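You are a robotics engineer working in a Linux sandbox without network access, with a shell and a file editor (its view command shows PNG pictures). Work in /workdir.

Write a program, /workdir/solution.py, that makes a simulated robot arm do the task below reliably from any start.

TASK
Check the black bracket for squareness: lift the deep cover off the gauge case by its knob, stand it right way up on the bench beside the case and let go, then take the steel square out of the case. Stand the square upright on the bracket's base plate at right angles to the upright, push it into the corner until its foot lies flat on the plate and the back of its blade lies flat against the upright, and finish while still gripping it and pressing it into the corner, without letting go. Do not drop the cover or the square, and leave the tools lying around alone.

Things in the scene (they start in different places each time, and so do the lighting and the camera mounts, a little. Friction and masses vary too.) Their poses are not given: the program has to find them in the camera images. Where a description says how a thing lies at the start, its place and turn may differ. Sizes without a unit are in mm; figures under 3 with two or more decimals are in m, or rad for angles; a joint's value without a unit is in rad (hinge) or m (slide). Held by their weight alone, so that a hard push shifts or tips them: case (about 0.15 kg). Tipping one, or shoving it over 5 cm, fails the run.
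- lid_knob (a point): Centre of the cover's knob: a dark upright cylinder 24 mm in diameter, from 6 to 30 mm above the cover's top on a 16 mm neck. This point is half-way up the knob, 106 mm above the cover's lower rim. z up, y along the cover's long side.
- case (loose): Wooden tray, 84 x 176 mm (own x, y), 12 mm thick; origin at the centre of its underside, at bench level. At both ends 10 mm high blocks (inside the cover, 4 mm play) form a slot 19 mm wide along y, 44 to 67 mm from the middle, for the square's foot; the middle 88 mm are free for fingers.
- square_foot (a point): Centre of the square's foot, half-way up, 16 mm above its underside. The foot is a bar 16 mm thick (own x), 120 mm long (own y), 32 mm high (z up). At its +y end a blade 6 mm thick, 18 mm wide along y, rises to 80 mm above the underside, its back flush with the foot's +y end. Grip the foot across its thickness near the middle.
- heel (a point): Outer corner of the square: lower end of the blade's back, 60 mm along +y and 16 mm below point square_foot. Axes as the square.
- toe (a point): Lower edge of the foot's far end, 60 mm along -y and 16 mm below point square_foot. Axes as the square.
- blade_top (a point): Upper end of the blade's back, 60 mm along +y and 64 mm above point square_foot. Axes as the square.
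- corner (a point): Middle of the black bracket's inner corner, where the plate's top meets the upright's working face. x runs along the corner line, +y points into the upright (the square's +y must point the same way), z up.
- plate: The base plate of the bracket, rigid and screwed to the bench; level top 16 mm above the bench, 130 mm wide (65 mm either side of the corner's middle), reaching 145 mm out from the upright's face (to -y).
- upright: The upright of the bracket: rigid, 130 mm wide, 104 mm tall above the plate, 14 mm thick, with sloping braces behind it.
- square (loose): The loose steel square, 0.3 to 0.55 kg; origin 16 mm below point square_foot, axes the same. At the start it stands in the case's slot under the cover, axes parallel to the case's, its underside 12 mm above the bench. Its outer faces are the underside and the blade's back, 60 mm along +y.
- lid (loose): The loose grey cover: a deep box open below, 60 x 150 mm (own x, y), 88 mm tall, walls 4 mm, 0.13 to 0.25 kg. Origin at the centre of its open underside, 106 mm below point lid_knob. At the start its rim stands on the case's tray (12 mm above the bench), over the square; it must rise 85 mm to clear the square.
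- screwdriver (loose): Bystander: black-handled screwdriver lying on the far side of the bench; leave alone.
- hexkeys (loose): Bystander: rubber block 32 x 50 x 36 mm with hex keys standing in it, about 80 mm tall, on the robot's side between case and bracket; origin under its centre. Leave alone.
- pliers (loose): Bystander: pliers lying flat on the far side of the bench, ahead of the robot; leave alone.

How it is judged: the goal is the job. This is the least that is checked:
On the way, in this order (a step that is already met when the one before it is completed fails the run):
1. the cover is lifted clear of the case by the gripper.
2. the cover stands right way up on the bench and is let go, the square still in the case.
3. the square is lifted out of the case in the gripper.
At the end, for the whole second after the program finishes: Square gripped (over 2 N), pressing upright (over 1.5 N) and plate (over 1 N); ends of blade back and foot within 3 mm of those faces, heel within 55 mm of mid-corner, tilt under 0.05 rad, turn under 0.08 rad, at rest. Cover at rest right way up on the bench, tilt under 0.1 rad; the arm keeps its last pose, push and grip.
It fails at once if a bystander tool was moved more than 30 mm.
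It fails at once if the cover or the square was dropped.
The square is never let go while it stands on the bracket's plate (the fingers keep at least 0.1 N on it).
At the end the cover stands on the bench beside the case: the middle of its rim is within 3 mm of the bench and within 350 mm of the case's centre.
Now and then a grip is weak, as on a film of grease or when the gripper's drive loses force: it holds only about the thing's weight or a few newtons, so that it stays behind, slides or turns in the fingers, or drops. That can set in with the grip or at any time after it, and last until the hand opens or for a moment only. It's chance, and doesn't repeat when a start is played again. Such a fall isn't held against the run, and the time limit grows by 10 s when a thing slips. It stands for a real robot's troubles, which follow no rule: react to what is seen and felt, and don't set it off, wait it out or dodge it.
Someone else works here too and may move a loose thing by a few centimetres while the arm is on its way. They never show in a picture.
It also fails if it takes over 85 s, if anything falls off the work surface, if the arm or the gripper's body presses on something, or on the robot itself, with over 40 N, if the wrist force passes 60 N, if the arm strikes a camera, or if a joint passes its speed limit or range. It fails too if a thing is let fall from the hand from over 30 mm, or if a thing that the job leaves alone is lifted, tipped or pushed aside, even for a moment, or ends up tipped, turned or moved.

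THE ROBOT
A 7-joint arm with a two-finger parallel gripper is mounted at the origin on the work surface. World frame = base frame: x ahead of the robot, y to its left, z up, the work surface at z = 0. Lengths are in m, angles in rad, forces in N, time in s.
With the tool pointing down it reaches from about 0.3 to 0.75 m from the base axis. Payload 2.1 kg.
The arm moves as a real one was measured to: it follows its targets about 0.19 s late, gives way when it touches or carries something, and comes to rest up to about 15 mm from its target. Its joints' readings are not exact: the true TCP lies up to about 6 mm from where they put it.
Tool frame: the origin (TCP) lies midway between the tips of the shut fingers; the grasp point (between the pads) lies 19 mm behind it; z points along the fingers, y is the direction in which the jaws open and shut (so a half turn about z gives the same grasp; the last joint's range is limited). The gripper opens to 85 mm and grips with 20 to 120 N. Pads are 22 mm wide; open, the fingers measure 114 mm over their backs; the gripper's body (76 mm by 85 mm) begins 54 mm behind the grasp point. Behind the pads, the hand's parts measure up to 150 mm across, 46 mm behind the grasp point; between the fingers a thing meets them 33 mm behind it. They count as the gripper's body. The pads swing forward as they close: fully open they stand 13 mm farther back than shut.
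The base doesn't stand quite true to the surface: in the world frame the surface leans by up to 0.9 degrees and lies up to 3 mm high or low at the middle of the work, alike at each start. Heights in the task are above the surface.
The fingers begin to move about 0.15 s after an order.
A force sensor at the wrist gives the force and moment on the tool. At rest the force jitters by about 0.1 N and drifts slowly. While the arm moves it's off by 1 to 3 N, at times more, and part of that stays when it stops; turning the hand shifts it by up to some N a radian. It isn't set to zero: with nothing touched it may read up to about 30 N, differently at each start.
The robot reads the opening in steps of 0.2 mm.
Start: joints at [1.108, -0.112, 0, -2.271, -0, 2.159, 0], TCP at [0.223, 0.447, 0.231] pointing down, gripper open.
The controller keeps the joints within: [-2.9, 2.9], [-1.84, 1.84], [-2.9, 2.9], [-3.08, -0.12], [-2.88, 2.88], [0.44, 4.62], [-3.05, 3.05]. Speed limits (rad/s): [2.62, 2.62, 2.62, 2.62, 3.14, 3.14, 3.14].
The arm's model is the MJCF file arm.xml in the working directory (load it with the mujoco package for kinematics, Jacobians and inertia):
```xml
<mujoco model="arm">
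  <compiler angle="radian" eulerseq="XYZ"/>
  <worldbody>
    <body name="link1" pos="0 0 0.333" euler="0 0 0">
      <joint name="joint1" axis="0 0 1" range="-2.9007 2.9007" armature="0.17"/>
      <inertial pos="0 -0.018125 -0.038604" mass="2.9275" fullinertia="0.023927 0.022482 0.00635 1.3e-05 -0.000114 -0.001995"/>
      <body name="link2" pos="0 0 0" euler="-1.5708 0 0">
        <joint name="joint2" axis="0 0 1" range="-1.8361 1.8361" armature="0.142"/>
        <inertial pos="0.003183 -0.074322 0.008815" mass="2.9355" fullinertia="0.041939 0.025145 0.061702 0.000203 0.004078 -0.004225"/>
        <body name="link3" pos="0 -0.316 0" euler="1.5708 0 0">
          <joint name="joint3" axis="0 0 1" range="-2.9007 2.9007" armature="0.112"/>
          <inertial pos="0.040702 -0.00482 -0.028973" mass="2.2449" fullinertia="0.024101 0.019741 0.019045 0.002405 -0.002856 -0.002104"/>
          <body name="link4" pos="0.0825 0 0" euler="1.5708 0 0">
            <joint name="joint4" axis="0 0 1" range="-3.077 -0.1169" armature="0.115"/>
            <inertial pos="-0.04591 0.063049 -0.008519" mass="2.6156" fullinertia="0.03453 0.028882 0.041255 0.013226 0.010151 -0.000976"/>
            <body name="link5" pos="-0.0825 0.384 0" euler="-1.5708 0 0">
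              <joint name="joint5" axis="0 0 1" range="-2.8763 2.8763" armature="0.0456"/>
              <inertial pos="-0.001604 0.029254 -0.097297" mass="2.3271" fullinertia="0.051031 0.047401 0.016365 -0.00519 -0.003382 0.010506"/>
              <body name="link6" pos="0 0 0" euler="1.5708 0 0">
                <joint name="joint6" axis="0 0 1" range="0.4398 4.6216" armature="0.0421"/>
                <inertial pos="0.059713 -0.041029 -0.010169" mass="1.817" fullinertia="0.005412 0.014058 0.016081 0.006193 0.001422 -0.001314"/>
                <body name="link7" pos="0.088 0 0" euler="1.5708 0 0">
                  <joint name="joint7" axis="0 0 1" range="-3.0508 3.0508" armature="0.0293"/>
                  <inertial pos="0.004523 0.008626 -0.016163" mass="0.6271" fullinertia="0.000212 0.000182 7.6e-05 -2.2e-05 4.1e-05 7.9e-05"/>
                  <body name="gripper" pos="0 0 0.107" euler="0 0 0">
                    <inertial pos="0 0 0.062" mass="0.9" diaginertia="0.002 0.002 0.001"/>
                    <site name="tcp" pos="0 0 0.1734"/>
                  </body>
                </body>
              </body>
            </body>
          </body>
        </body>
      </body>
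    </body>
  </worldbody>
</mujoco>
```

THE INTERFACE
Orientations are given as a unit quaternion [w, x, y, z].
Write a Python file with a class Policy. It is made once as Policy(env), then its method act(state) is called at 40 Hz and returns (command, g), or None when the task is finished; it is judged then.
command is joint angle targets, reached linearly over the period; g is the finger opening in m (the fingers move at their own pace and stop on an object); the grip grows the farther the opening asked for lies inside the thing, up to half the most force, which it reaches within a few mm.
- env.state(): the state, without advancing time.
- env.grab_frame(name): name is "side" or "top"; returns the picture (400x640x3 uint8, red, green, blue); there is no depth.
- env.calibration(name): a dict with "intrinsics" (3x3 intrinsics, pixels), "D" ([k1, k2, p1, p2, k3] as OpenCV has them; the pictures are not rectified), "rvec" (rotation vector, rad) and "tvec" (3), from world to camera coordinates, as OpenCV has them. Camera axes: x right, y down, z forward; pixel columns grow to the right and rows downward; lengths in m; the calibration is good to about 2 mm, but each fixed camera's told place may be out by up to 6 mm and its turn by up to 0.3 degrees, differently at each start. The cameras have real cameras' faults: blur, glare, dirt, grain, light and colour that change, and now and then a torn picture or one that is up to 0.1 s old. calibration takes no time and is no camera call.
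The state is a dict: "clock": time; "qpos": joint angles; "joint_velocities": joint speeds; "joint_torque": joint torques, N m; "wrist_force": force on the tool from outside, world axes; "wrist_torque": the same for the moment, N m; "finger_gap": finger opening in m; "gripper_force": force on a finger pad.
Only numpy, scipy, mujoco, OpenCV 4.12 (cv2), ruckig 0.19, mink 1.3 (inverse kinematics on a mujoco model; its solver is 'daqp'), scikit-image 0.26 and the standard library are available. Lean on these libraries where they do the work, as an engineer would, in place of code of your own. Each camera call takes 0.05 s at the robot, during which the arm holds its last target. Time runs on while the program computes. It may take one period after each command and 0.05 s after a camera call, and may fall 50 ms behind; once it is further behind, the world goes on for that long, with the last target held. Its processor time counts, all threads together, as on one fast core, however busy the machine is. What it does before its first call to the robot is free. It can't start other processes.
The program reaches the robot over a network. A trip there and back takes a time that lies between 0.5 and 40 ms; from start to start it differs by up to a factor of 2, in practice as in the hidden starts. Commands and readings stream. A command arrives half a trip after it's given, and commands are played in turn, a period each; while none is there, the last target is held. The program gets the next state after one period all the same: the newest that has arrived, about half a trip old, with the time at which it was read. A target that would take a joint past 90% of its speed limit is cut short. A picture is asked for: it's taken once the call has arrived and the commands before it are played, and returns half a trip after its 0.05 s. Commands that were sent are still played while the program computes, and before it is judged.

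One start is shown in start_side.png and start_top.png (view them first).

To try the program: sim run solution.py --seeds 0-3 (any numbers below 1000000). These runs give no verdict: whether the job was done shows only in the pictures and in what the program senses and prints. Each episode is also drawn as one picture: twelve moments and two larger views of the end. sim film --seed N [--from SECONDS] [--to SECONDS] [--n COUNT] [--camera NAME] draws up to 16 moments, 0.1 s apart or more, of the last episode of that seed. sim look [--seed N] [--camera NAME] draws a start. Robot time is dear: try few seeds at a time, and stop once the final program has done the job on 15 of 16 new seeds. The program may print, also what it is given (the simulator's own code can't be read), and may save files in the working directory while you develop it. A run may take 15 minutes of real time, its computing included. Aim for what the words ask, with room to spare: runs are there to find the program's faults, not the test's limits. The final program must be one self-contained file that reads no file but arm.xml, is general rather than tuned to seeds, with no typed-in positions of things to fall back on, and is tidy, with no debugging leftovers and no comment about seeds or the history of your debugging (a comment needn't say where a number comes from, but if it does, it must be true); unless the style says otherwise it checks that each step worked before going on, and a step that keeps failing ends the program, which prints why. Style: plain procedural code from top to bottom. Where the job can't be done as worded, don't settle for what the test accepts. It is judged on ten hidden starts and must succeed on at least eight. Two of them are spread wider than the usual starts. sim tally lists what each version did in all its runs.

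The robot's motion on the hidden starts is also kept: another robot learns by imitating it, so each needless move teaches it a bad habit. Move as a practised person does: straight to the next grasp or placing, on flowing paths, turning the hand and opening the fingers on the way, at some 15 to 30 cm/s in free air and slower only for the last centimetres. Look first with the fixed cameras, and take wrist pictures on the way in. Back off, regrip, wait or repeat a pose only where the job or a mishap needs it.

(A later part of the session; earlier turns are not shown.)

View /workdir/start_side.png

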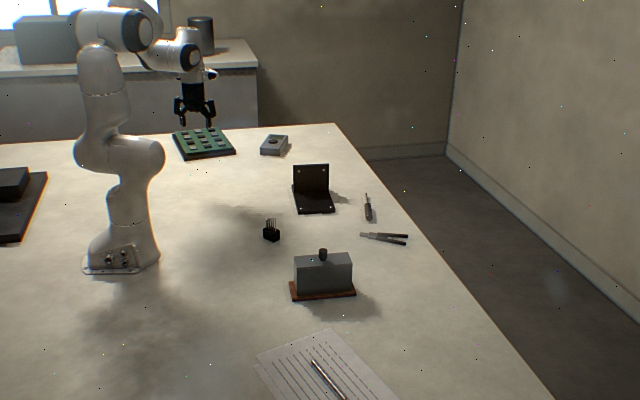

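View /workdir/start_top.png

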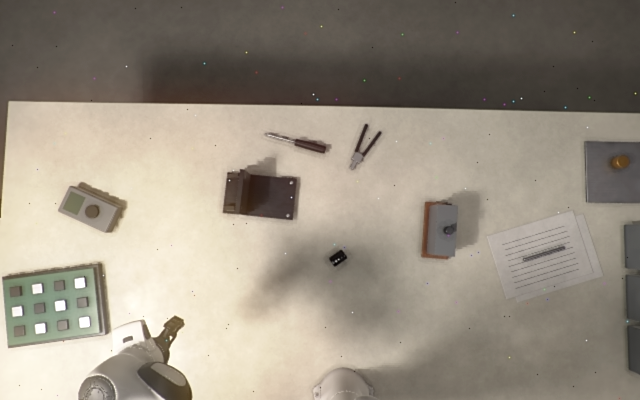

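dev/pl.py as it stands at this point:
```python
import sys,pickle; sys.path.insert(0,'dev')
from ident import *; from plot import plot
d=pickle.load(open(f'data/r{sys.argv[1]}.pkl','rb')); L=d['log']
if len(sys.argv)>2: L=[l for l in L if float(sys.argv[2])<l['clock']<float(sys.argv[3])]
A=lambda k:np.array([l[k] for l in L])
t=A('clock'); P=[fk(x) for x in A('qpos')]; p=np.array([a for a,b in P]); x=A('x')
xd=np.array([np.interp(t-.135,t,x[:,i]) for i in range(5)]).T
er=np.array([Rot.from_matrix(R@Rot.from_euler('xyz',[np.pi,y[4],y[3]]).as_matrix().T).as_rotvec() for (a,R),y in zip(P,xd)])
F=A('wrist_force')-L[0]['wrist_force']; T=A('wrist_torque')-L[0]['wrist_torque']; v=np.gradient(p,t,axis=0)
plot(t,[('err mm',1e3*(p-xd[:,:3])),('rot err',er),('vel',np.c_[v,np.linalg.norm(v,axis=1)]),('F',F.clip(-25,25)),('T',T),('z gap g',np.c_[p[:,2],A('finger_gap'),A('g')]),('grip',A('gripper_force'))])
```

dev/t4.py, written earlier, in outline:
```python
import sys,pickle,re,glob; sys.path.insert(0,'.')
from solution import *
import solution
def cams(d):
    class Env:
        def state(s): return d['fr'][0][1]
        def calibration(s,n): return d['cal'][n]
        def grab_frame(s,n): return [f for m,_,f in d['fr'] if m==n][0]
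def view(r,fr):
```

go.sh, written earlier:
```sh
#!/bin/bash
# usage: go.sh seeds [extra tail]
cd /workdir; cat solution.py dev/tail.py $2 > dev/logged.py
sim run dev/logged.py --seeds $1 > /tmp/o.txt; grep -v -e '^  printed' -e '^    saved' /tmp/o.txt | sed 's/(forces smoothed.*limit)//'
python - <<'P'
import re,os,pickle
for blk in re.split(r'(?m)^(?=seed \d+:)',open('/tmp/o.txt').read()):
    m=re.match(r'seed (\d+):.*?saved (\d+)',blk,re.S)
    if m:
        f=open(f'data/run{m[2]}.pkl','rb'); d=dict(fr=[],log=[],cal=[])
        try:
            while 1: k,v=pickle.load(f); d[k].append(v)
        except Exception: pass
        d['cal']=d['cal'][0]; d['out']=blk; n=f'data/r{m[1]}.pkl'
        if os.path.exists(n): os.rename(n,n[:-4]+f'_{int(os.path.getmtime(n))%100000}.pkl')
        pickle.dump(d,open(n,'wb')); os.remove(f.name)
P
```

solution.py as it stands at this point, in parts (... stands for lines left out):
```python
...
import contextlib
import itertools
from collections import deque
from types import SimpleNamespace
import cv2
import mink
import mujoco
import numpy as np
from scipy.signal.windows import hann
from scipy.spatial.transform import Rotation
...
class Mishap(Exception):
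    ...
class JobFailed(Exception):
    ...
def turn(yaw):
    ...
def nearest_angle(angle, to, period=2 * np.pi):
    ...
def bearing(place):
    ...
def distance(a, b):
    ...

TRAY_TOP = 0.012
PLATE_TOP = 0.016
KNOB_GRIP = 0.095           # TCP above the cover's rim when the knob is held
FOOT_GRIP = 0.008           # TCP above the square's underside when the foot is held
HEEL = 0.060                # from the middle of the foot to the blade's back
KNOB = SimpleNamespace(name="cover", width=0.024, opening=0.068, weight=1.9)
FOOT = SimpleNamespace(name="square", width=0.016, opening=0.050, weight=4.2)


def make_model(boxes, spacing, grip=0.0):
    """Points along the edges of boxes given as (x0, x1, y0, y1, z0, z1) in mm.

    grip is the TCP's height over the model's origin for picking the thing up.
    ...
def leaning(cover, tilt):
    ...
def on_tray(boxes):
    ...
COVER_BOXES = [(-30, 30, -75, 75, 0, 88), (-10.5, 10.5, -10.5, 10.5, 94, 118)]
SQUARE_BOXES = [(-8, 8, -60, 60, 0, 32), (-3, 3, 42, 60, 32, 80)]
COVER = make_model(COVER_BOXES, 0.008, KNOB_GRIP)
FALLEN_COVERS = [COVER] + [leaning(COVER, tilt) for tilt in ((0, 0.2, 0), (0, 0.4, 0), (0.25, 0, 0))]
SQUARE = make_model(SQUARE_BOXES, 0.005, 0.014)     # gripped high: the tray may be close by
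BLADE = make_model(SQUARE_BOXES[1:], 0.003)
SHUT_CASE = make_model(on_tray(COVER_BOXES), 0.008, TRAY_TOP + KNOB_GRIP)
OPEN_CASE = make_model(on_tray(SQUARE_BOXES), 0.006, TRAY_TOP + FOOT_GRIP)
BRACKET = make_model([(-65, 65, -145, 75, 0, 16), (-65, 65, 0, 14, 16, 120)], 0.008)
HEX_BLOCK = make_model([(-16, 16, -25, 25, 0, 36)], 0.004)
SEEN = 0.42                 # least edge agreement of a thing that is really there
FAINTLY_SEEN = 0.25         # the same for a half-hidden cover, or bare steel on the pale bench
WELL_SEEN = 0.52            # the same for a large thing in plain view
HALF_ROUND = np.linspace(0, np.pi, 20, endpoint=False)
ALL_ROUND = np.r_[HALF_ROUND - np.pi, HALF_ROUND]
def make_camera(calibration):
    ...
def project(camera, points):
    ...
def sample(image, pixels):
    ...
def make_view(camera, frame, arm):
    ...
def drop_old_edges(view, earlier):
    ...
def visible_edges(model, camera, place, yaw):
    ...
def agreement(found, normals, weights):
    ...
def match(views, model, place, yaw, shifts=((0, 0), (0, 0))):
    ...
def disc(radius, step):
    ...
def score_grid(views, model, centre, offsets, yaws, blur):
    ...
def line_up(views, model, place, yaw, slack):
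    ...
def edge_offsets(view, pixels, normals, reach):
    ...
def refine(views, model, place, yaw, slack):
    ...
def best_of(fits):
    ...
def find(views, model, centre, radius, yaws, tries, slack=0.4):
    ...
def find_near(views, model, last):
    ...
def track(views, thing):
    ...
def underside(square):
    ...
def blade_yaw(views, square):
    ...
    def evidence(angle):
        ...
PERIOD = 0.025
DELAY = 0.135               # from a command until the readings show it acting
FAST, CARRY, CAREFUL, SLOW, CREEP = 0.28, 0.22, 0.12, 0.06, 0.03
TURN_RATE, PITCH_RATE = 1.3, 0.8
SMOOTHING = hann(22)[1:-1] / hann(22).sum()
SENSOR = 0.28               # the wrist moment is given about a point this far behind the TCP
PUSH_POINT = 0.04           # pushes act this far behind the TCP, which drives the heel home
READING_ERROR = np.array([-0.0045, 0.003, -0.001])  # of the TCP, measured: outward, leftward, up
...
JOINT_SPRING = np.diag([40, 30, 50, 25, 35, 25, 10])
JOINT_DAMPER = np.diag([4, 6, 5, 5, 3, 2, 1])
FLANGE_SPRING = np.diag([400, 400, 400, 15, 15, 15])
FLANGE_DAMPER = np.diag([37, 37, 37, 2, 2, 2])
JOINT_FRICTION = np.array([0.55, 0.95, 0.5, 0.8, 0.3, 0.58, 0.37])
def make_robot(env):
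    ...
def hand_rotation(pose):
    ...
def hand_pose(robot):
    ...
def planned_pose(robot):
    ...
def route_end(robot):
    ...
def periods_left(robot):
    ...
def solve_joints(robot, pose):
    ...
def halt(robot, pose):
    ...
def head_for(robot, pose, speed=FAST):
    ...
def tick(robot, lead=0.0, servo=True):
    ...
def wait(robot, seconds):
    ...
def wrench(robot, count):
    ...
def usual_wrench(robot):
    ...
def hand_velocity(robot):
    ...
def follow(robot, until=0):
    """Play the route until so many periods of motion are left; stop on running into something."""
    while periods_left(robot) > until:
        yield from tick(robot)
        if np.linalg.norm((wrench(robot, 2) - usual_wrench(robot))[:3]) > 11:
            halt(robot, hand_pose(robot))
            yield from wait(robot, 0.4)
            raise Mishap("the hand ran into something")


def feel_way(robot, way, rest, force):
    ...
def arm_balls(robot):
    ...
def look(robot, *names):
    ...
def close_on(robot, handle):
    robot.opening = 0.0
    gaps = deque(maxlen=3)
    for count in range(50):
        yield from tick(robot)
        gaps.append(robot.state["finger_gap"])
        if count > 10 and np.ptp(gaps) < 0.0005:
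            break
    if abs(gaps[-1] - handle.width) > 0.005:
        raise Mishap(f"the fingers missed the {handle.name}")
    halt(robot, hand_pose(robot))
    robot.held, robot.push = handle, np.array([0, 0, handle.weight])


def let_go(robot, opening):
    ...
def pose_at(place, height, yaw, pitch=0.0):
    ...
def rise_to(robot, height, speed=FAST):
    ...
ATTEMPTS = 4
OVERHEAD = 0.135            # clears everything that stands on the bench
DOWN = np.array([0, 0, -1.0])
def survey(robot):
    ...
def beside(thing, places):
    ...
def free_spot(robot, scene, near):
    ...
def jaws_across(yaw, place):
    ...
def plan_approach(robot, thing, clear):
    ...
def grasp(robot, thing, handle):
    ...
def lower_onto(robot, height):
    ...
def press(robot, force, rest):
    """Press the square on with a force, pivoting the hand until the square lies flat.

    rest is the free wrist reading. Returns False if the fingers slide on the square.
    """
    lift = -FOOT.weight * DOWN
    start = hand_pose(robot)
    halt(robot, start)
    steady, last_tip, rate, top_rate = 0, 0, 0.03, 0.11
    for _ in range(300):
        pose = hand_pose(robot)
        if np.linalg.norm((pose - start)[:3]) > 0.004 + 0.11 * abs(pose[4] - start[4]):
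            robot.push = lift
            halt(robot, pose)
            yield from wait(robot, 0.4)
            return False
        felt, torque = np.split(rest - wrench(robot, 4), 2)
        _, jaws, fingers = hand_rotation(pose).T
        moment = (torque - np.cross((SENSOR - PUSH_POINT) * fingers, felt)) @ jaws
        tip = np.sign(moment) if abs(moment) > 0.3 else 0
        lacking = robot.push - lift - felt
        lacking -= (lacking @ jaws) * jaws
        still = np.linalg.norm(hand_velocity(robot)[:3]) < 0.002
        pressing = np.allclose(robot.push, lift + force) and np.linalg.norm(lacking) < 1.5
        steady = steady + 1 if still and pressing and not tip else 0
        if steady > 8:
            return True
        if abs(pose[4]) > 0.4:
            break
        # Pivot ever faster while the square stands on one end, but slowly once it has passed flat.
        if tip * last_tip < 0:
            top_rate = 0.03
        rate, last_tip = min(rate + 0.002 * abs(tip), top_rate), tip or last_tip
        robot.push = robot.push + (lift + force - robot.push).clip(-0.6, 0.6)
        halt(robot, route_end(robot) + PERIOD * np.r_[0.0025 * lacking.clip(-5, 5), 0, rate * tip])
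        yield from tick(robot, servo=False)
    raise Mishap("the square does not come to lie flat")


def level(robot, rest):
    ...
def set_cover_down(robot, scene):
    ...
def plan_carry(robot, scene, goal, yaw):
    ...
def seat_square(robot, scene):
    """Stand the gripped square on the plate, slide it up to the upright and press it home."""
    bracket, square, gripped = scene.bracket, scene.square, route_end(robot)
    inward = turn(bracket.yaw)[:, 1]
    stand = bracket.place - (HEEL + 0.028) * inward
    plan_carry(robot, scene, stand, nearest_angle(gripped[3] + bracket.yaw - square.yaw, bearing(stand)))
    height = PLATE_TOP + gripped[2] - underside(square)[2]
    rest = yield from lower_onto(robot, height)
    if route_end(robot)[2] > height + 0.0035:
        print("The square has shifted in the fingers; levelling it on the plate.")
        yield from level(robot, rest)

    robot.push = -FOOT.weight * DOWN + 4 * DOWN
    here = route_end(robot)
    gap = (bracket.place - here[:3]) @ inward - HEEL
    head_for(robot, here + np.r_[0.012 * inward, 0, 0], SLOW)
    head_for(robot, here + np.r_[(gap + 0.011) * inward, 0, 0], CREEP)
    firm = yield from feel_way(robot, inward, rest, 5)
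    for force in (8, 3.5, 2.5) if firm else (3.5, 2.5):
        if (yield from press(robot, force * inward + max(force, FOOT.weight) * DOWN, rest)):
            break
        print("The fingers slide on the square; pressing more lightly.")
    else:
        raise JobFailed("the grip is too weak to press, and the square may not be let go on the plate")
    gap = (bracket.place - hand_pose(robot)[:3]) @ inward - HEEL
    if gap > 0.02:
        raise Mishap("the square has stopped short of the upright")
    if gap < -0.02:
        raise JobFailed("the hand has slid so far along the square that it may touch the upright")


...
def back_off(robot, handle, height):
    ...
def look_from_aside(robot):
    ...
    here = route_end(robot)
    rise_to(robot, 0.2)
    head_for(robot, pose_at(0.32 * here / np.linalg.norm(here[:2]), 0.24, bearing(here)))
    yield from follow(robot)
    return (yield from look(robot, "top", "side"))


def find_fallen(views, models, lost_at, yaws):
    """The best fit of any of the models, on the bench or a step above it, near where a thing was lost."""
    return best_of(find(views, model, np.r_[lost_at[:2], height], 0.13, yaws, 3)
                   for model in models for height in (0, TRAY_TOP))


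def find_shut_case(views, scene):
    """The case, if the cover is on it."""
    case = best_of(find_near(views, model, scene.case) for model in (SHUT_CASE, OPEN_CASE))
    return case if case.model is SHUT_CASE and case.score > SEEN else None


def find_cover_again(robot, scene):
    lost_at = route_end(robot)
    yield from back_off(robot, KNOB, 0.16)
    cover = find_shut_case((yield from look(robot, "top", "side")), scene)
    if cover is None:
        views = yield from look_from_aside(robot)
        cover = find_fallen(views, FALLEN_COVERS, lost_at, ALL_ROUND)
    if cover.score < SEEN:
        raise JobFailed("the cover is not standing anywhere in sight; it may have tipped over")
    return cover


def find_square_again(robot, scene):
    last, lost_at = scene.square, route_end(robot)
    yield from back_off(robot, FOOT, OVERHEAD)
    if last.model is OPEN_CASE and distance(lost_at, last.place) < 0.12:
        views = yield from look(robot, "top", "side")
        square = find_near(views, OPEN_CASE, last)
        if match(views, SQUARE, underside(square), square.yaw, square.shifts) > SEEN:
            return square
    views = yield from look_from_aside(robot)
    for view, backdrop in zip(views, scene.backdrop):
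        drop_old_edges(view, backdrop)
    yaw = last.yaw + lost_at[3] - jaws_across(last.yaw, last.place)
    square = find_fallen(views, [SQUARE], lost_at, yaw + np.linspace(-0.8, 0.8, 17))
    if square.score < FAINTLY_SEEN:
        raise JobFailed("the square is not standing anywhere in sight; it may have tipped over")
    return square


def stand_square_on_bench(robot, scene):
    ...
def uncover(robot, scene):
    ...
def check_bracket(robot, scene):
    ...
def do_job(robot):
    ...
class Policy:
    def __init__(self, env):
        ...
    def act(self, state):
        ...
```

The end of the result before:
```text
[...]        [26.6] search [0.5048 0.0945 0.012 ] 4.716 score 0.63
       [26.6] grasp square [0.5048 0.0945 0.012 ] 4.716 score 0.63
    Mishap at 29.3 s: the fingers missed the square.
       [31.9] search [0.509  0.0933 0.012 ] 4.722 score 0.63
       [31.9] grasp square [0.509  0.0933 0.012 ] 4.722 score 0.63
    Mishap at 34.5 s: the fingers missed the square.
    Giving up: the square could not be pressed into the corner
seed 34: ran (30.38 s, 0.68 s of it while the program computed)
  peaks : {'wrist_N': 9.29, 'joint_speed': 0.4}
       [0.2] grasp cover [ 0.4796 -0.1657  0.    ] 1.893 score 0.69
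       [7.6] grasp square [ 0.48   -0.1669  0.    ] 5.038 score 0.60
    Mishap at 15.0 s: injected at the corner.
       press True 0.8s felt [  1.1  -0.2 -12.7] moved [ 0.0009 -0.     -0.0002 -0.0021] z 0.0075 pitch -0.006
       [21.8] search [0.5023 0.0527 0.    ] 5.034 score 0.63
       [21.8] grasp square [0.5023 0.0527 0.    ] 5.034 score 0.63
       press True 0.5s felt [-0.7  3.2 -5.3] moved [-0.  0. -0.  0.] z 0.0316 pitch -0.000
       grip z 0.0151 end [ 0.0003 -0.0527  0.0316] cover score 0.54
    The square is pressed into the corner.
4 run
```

```bash
cd /workdir; export OPENBLAS_NUM_THREADS=1; python dev/pl.py 32 23 29; cat > dev/t9.py <<'E'
from t4 import *
rows=[]
for s,t in((33,21),(32,23),(34,21)):
    d=pickle.load(open(f'data/r{s}.pkl','rb'))
    i=[k for k,f in enumerate(d['fr']) if f[0]=='top' and f[1]['clock']>t][0]
    L=[l for l in d['log'] if l['clock']<d['fr'][i][1]['clock'] and l['g']<.01][-1]; print(s,L['x'].round(4).tolist()); row=[]
    for f in d['fr'][i:i+2]:
        c=project(make_camera(d['cal'][f[0]]),L['x'][:3]).astype(int); row.append(cv2.resize(f[2][c[1]-50:c[1]+30,c[0]-60:c[0]+60,::-1],None,fx=4,fy=4,interpolation=cv2.INTER_CUBIC))
    rows.append(np.hstack(row))
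cv2.imwrite('pics/z.png',np.vstack(rows))
E
python dev/t9.py
```

View /workdir/pics/z.png

View /workdir/pics/p.png

```text
33 [0.5002, 0.1136, 0.0065, 0.0269, 0.0008]
32 [0.3806, -0.2923, 0.0089, 0.1425, 0.0089]
34 [0.4949, 0.0592, 0.0062, 0.326, -0.0038]
```

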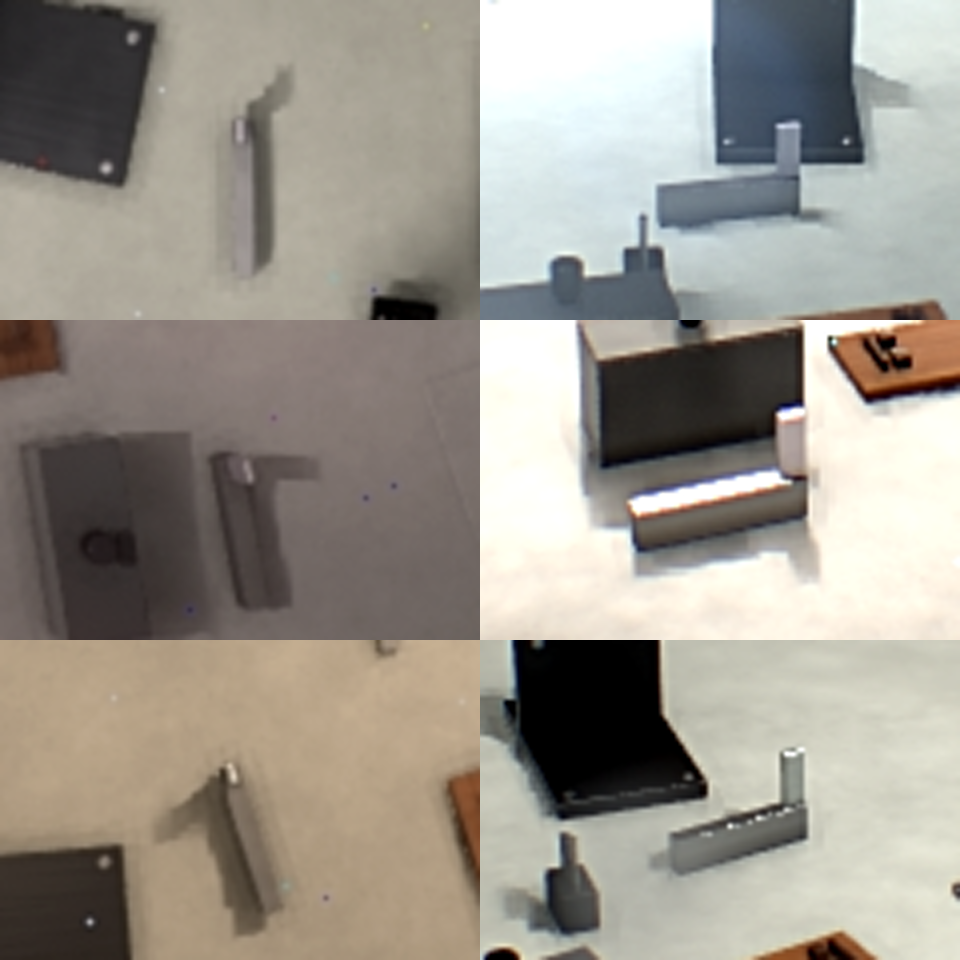

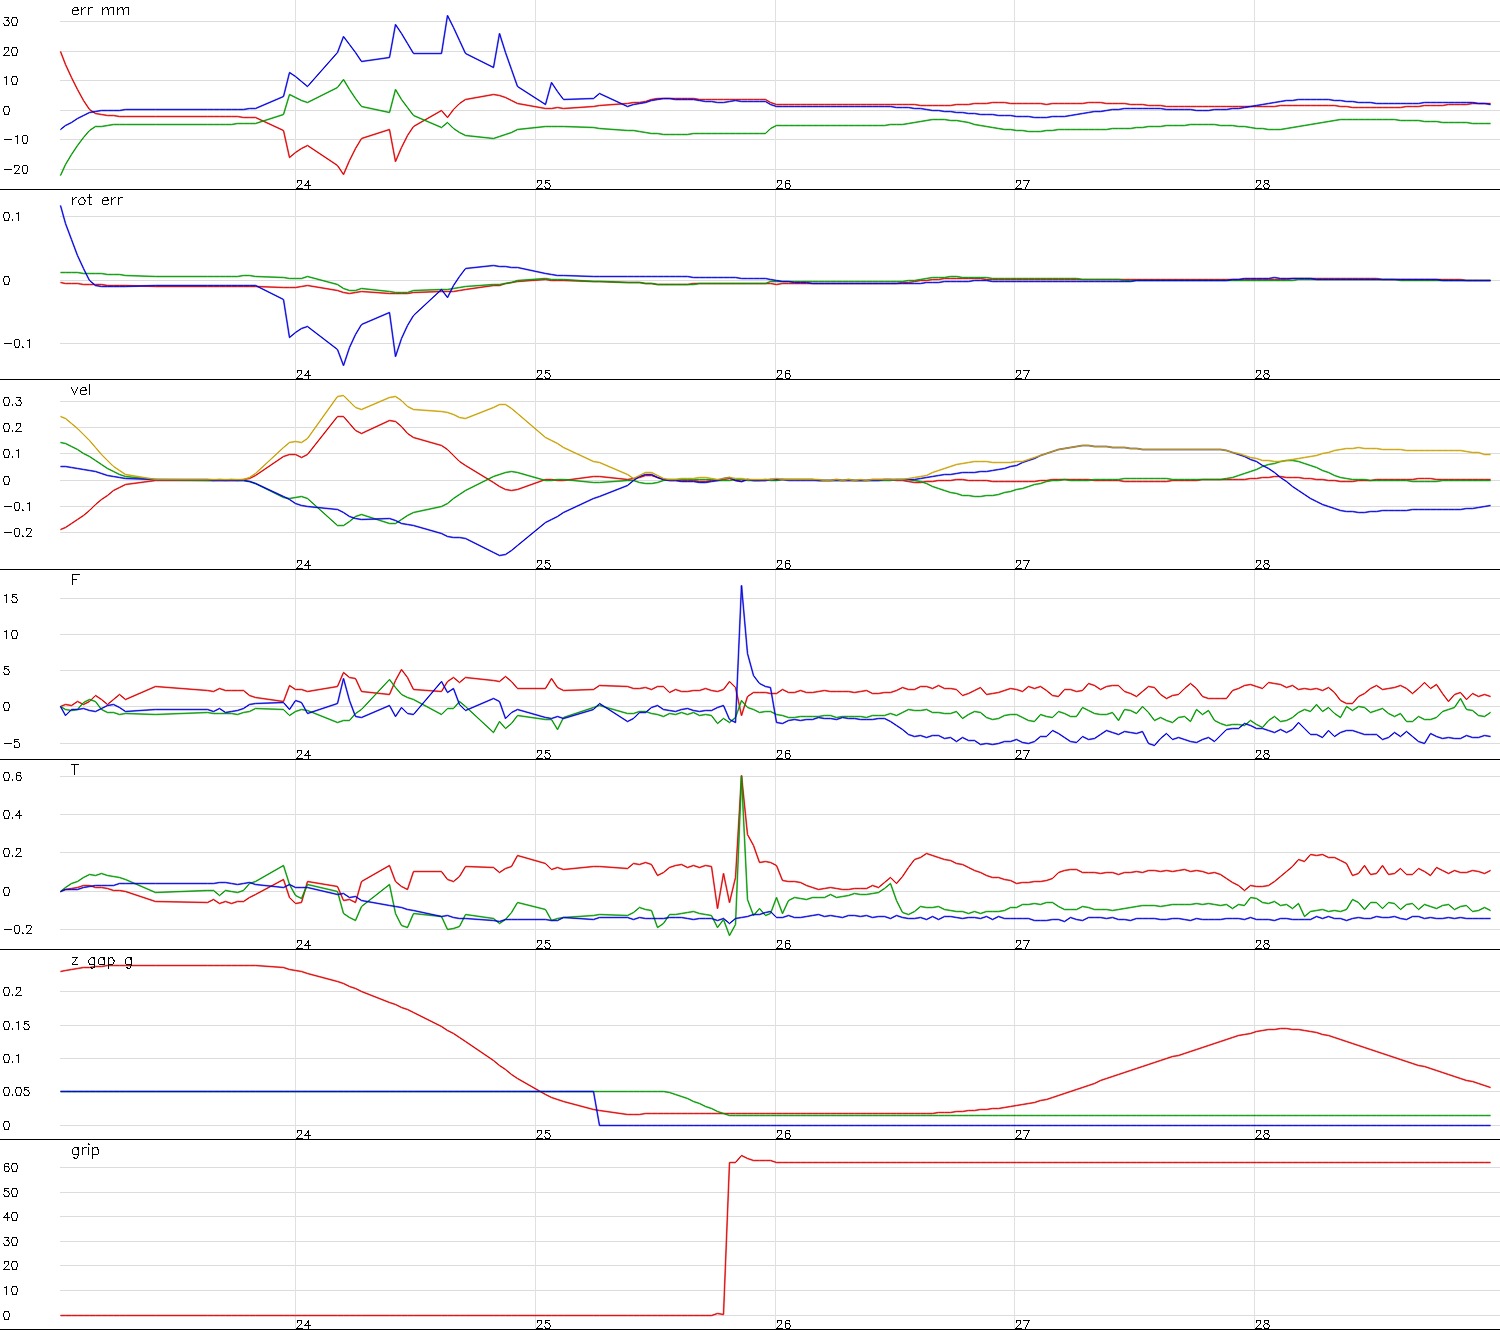

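```bash
cd /workdir; export OPENBLAS_NUM_THREADS=1; python - <<'E'
s=open('solution.py').read()
def rep(a,b,n=1):
    global s
    assert s.count(a)==n,(a,s.count(a)); s=s.replace(a,b)
rep('''        if np.linalg.norm((wrench(robot, 2) - usual_wrench(robot))[:3]) > 11:''','''        latest = np.median(list(robot.wrenches)[-3:], axis=0)
        if np.linalg.norm((latest - usual_wrench(robot))[:3]) > 11:''')
rep("gaps = deque(maxlen=3)","gaps = deque(maxlen=5)")
rep("opening=0.050, weight=4.2","opening=0.056, weight=4.2")
rep('''    firm = yield from feel_way(robot, inward, rest, 5)
''','''    firm = yield from feel_way(robot, inward, rest, 5)
    firm = firm or (route_end(robot) - hand_pose(robot))[:3] @ inward > 0.002
''')
a=s.index('def find_fallen'); b=s.index('def find_shut_case')
s=s[:a]+'''def over(thing, place):
    """Whether a place lies over the tray or the plate, which is its model's first box."""
    (left, right), (front, back), _ = thing.model.boxes[0]
    x, y, _ = (place - thing.place) @ turn(thing.yaw)
    return left < x < right and front < y < back


def find_fallen(views, scene, models, lost_at, yaws):
    """The best fit of any of the models near where a thing was lost, on whatever is there."""
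    fits = [find(views, model, np.r_[lost_at[:2], height], 0.13, yaws, 3)
            for model in models for height in (0, TRAY_TOP)]
    return best_of(fit for fit in fits if fit.place[2] == 0
                   or over(scene.case, fit.place) or over(scene.bracket, fit.place))


'''+s[b:]
rep("find_fallen(views, FALLEN","find_fallen(views, scene, FALLEN")
rep("find_fallen(views, [SQUARE]","find_fallen(views, scene, [SQUARE]")
s=s.replace("def over(thing","def lies_over(thing").replace("or over(scene.case, fit.place) or over(scene.bracket","or lies_over(scene.case, fit.place) or lies_over(scene.bracket")
open('solution.py','w').write(s)
E
dev/go.sh 32-33 dev/inj1.py | grep -v drawn; dev/go.sh 40-47 dev/verb.py | grep -v drawn
```

```text
seed 32: ran (33.82 s, 0.74 s of it while the program computed)
  peaks : {'wrist_N': 10.53, 'joint_speed': 0.57}
       [0.2] grasp cover [ 0.5904 -0.1049  0.    ] 1.705 score 0.70
       [7.7] grasp square [ 0.5885 -0.1035  0.    ] 4.853 score 0.66
    Mishap at 14.4 s: injected at the corner.
       press True 0.8s felt [ -0.1  -1.3 -12.6] moved [ 0.0007 -0.0007 -0.0001  0.0013] z 0.0110 pitch -0.001
       [23.4] search [ 0.3628 -0.2868  0.    ] 4.866 score 0.57
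       [23.4] grasp square [ 0.3628 -0.2868  0.    ] 4.866 score 0.57
       press True 0.7s felt [ 0.6  8.  -7. ] moved [-0.0001  0.0002 -0.0001  0.0013] z 0.0295 pitch -0.002
       grip z 0.0154 end [ 0.0006 -0.0659  0.0295] cover score 0.62
    The square is pressed into the corner.
seed 33: ran (30.22 s, 0.78 s of it while the program computed)
  peaks : {'wrist_N': 8.15, 'joint_speed': 0.4}
       [0.2] grasp cover [ 0.5466 -0.121   0.    ] 1.600 score 0.69
       [7.6] grasp square [ 0.5466 -0.1214  0.    ] 4.737 score 0.72
    Mishap at 14.8 s: injected at the corner.
       press True 0.8s felt [  0.8  -0.5 -12.1] moved [ 0.0013  0.0002 -0.0004 -0.0024] z 0.0091 pitch -0.001
       [21.5] search [0.5054 0.1112 0.    ] 4.742 score 0.54
       [21.5] grasp square [0.5054 0.1112 0.    ] 4.742 score 0.54
       press True 0.6s felt [ 0.9  7.7 -7.3] moved [-0.0001  0.0001 -0.      0.0012] z 0.0304 pitch 0.006
       grip z 0.0145 end [ 0.0003 -0.0577  0.0304] cover score 0.61
    The square is pressed into the corner.
2 run
seed 40: ran (16.89 s, 0.54 s of it while the program computed)
  peaks : {'wrist_N': 8.95, 'joint_speed': 0.38}
       [0.2] grasp cover [ 0.5103 -0.1883  0.    ] 1.437 score 0.73
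       [7.8] grasp square [ 0.5106 -0.188   0.    ] 4.585 score 0.70
       press True 0.7s felt [ 0.5  8.2 -7. ] moved [-0.0001  0.0002 -0.     -0.0001] z 0.0254 pitch -0.000
       grip z 0.0222 end [-0.0012 -0.0525  0.0254] cover score 0.65
    The square is pressed into the corner.
seed 41: ran (15.96 s, 0.5 s of it while the program computed)
  peaks : {'wrist_N': 9.12, 'joint_speed': 0.28}
       [0.2] grasp cover [ 0.5273 -0.1185  0.    ] 1.656 score 0.73
       [7.3] grasp square [ 0.5266 -0.1189  0.    ] 4.793 score 0.69
       press True 0.6s felt [-1.4  8.  -7.8] moved [-0.0001  0.0001 -0.0001  0.0008] z 0.0252 pitch 0.003
       grip z 0.0218 end [-0.0015 -0.0638  0.0252] cover score 0.63
    The square is pressed into the corner.
seed 42: ran (16.67 s, 0.48 s of it while the program computed)
  peaks : {'wrist_N': 9.92, 'joint_speed': 0.29}
       [0.2] grasp cover [ 0.534  -0.1364  0.    ] 1.799 score 0.59
       [7.7] grasp square [ 0.5327 -0.1355  0.    ] 4.940 score 0.59
       press True 0.6s felt [-0.5  9.1 -8.2] moved [-0.0001  0.0003 -0.0001 -0.0002] z 0.0237 pitch 0.000
       grip z 0.0206 end [-0.     -0.0555  0.0237] cover score 0.47
    The square is pressed into the corner.
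seed 43: ran (16.67 s, 0.43 s of it while the program computed)
  peaks : {'wrist_N': 7.39, 'joint_speed': 0.33}
       [0.2] grasp cover [ 0.5309 -0.1702  0.    ] 1.377 score 0.72
       [7.5] grasp square [ 0.5313 -0.1705  0.    ] 4.524 score 0.68
       press True 0.3s felt [-1.   3.9 -4.2] moved [-0.0001  0.0001 -0.     -0.0001] z 0.0250 pitch 0.001
       grip z 0.0216 end [ 0.0005 -0.0507  0.025 ] cover score 0.60
    The square is pressed into the corner.
seed 44: ran (17.75 s, 0.59 s of it while the program computed)
  peaks : {'wrist_N': 9.15, 'joint_speed': 0.31}
       [0.2] grasp cover [ 0.5051 -0.2279  0.    ] 1.439 score 0.70
       [7.9] grasp square [ 0.5036 -0.2264  0.    ] 4.589 score 0.67
       press True 0.6s felt [-3.9  8.  -7.5] moved [-0.0002  0.0002 -0.0001 -0.0001] z 0.0251 pitch 0.001
       grip z 0.0218 end [-0.001  -0.052   0.0251] cover score 0.67
    The square is pressed into the corner.
seed 45: ran (16.47 s, 0.56 s of it while the program computed)
  peaks : {'wrist_N': 9.52, 'joint_speed': 0.39}
       [0.2] grasp cover [ 0.5589 -0.1081  0.    ] 1.645 score 0.71
       [7.6] grasp square [ 0.5585 -0.108   0.    ] 4.786 score 0.69
       press True 0.6s felt [-2.   8.3 -7.7] moved [-0.0002  0.0002 -0.0001  0.0002] z 0.0248 pitch 0.003
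       grip z 0.0214 end [-0.0002 -0.0579  0.0248] cover score 0.55
    The square is pressed into the corner.
seed 46: ran (16.27 s, 0.62 s of it while the program computed)
  peaks : {'wrist_N': 8.64, 'joint_speed': 0.35}
       [0.2] grasp cover [ 0.5727 -0.1395  0.    ] 1.791 score 0.61
       [7.7] grasp square [ 0.5731 -0.1387  0.    ] 4.930 score 0.64
       press True 0.6s felt [ 0.2  8.4 -8.1] moved [-0.0001  0.0001 -0.0001  0.0001] z 0.0251 pitch 0.001
       grip z 0.0215 end [-0.0019 -0.0585  0.0251] cover score 0.57
    The square is pressed into the corner.
seed 47: ran (18.22 s, 0.74 s of it while the program computed)
  peaks : {'wrist_N': 13.47, 'joint_speed': 0.36}
       [0.2] grasp cover [ 0.6218 -0.1793  0.    ] 1.857 score 0.65
       [8.0] grasp square [ 0.6208 -0.1794  0.    ] 4.999 score 0.63
       press True 1.5s felt [ 3.1  8.1 -8.5] moved [ 0.0001  0.0001 -0.     -0.0035] z 0.0262 pitch 0.001
       grip z 0.0221 end [ 0.0011 -0.0624  0.0262] cover score 0.59
    The square is pressed into the corner.
8 run
```

```bash
cd /workdir; export OPENBLAS_NUM_THREADS=1; python - <<'E'
s=open('solution.py').read()
def rep(a,b,n=1):
    global s
    assert s.count(a)==n,(a,s.count(a)); s=s.replace(a,b)
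rep("(gap + 0.011) * inward","(gap + 0.016) * inward")
rep("(8, 3.5, 2.5) if firm else (3.5, 2.5)","(8, 6, 3) if firm else (3,)")
rep("np.linalg.norm(lacking) < 1.5\n","np.linalg.norm(lacking) < tolerance\n")
rep("    lift = -FOOT.weight * DOWN\n","    lift = -FOOT.weight * DOWN\n    tolerance = min(1.5, 0.17 * np.linalg.norm(force))\n")
open('solution.py','w').write(s)
E
python - <<'E'
import pickle,glob,numpy as np
n=0
for f in sorted(glob.glob('data/r*.pkl')+['data/keep31.pkl']):
    try: L=pickle.load(open(f,'rb'))['log']
    except Exception: continue
    g=np.array([l['gripper_force'] for l in L]); c=np.array([l['g'] for l in L]); t=np.array([l['clock'] for l in L]); gap=np.array([l['finger_gap'] for l in L])
    i=0; ev=[]
    while i<len(g):
        if g[i]>50 and c[i]<.005:
            j=i
            while j<len(g) and c[j]<.005: j+=1
            n+=1; seg=g[i+3:j]; 
            if len(seg)>20:
                base=np.array([np.median(seg[max(0,k-12):k+1]) for k in range(len(seg))]); k=np.argmin(seg-base)
                if (seg-base)[k]<-1.8: ev.append((round(gap[i+3]*1000),round(t[i+3+k]-t[i],2),round(seg[k])))
            i=j
        i+=1
    if ev: print(f,[tuple(map(float,e)) for e in ev])
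print(n,'grips')
E
```

```text
data/keep31.pkl [(22.0, 2.42, 25.0)]
data/r20.pkl [(15.0, 0.4, 58.0)]
data/r21.pkl [(15.0, 1.65, 30.0)]
data/r26.pkl [(15.0, 2.15, 56.0)]
data/r27.pkl [(22.0, 1.88, 20.0)]
data/r28.pkl [(15.0, 0.45, 35.0)]
data/r32.pkl [(22.0, 1.42, 48.0)]
data/r33_16957.pkl [(22.0, 0.25, 0.0), (15.0, 0.28, 0.0)]
data/r41.pkl [(22.0, 1.88, 15.0)]
data/r42.pkl [(22.0, 0.4, 34.0)]
data/r43.pkl [(15.0, 3.85, 42.0)]
81 grips
```

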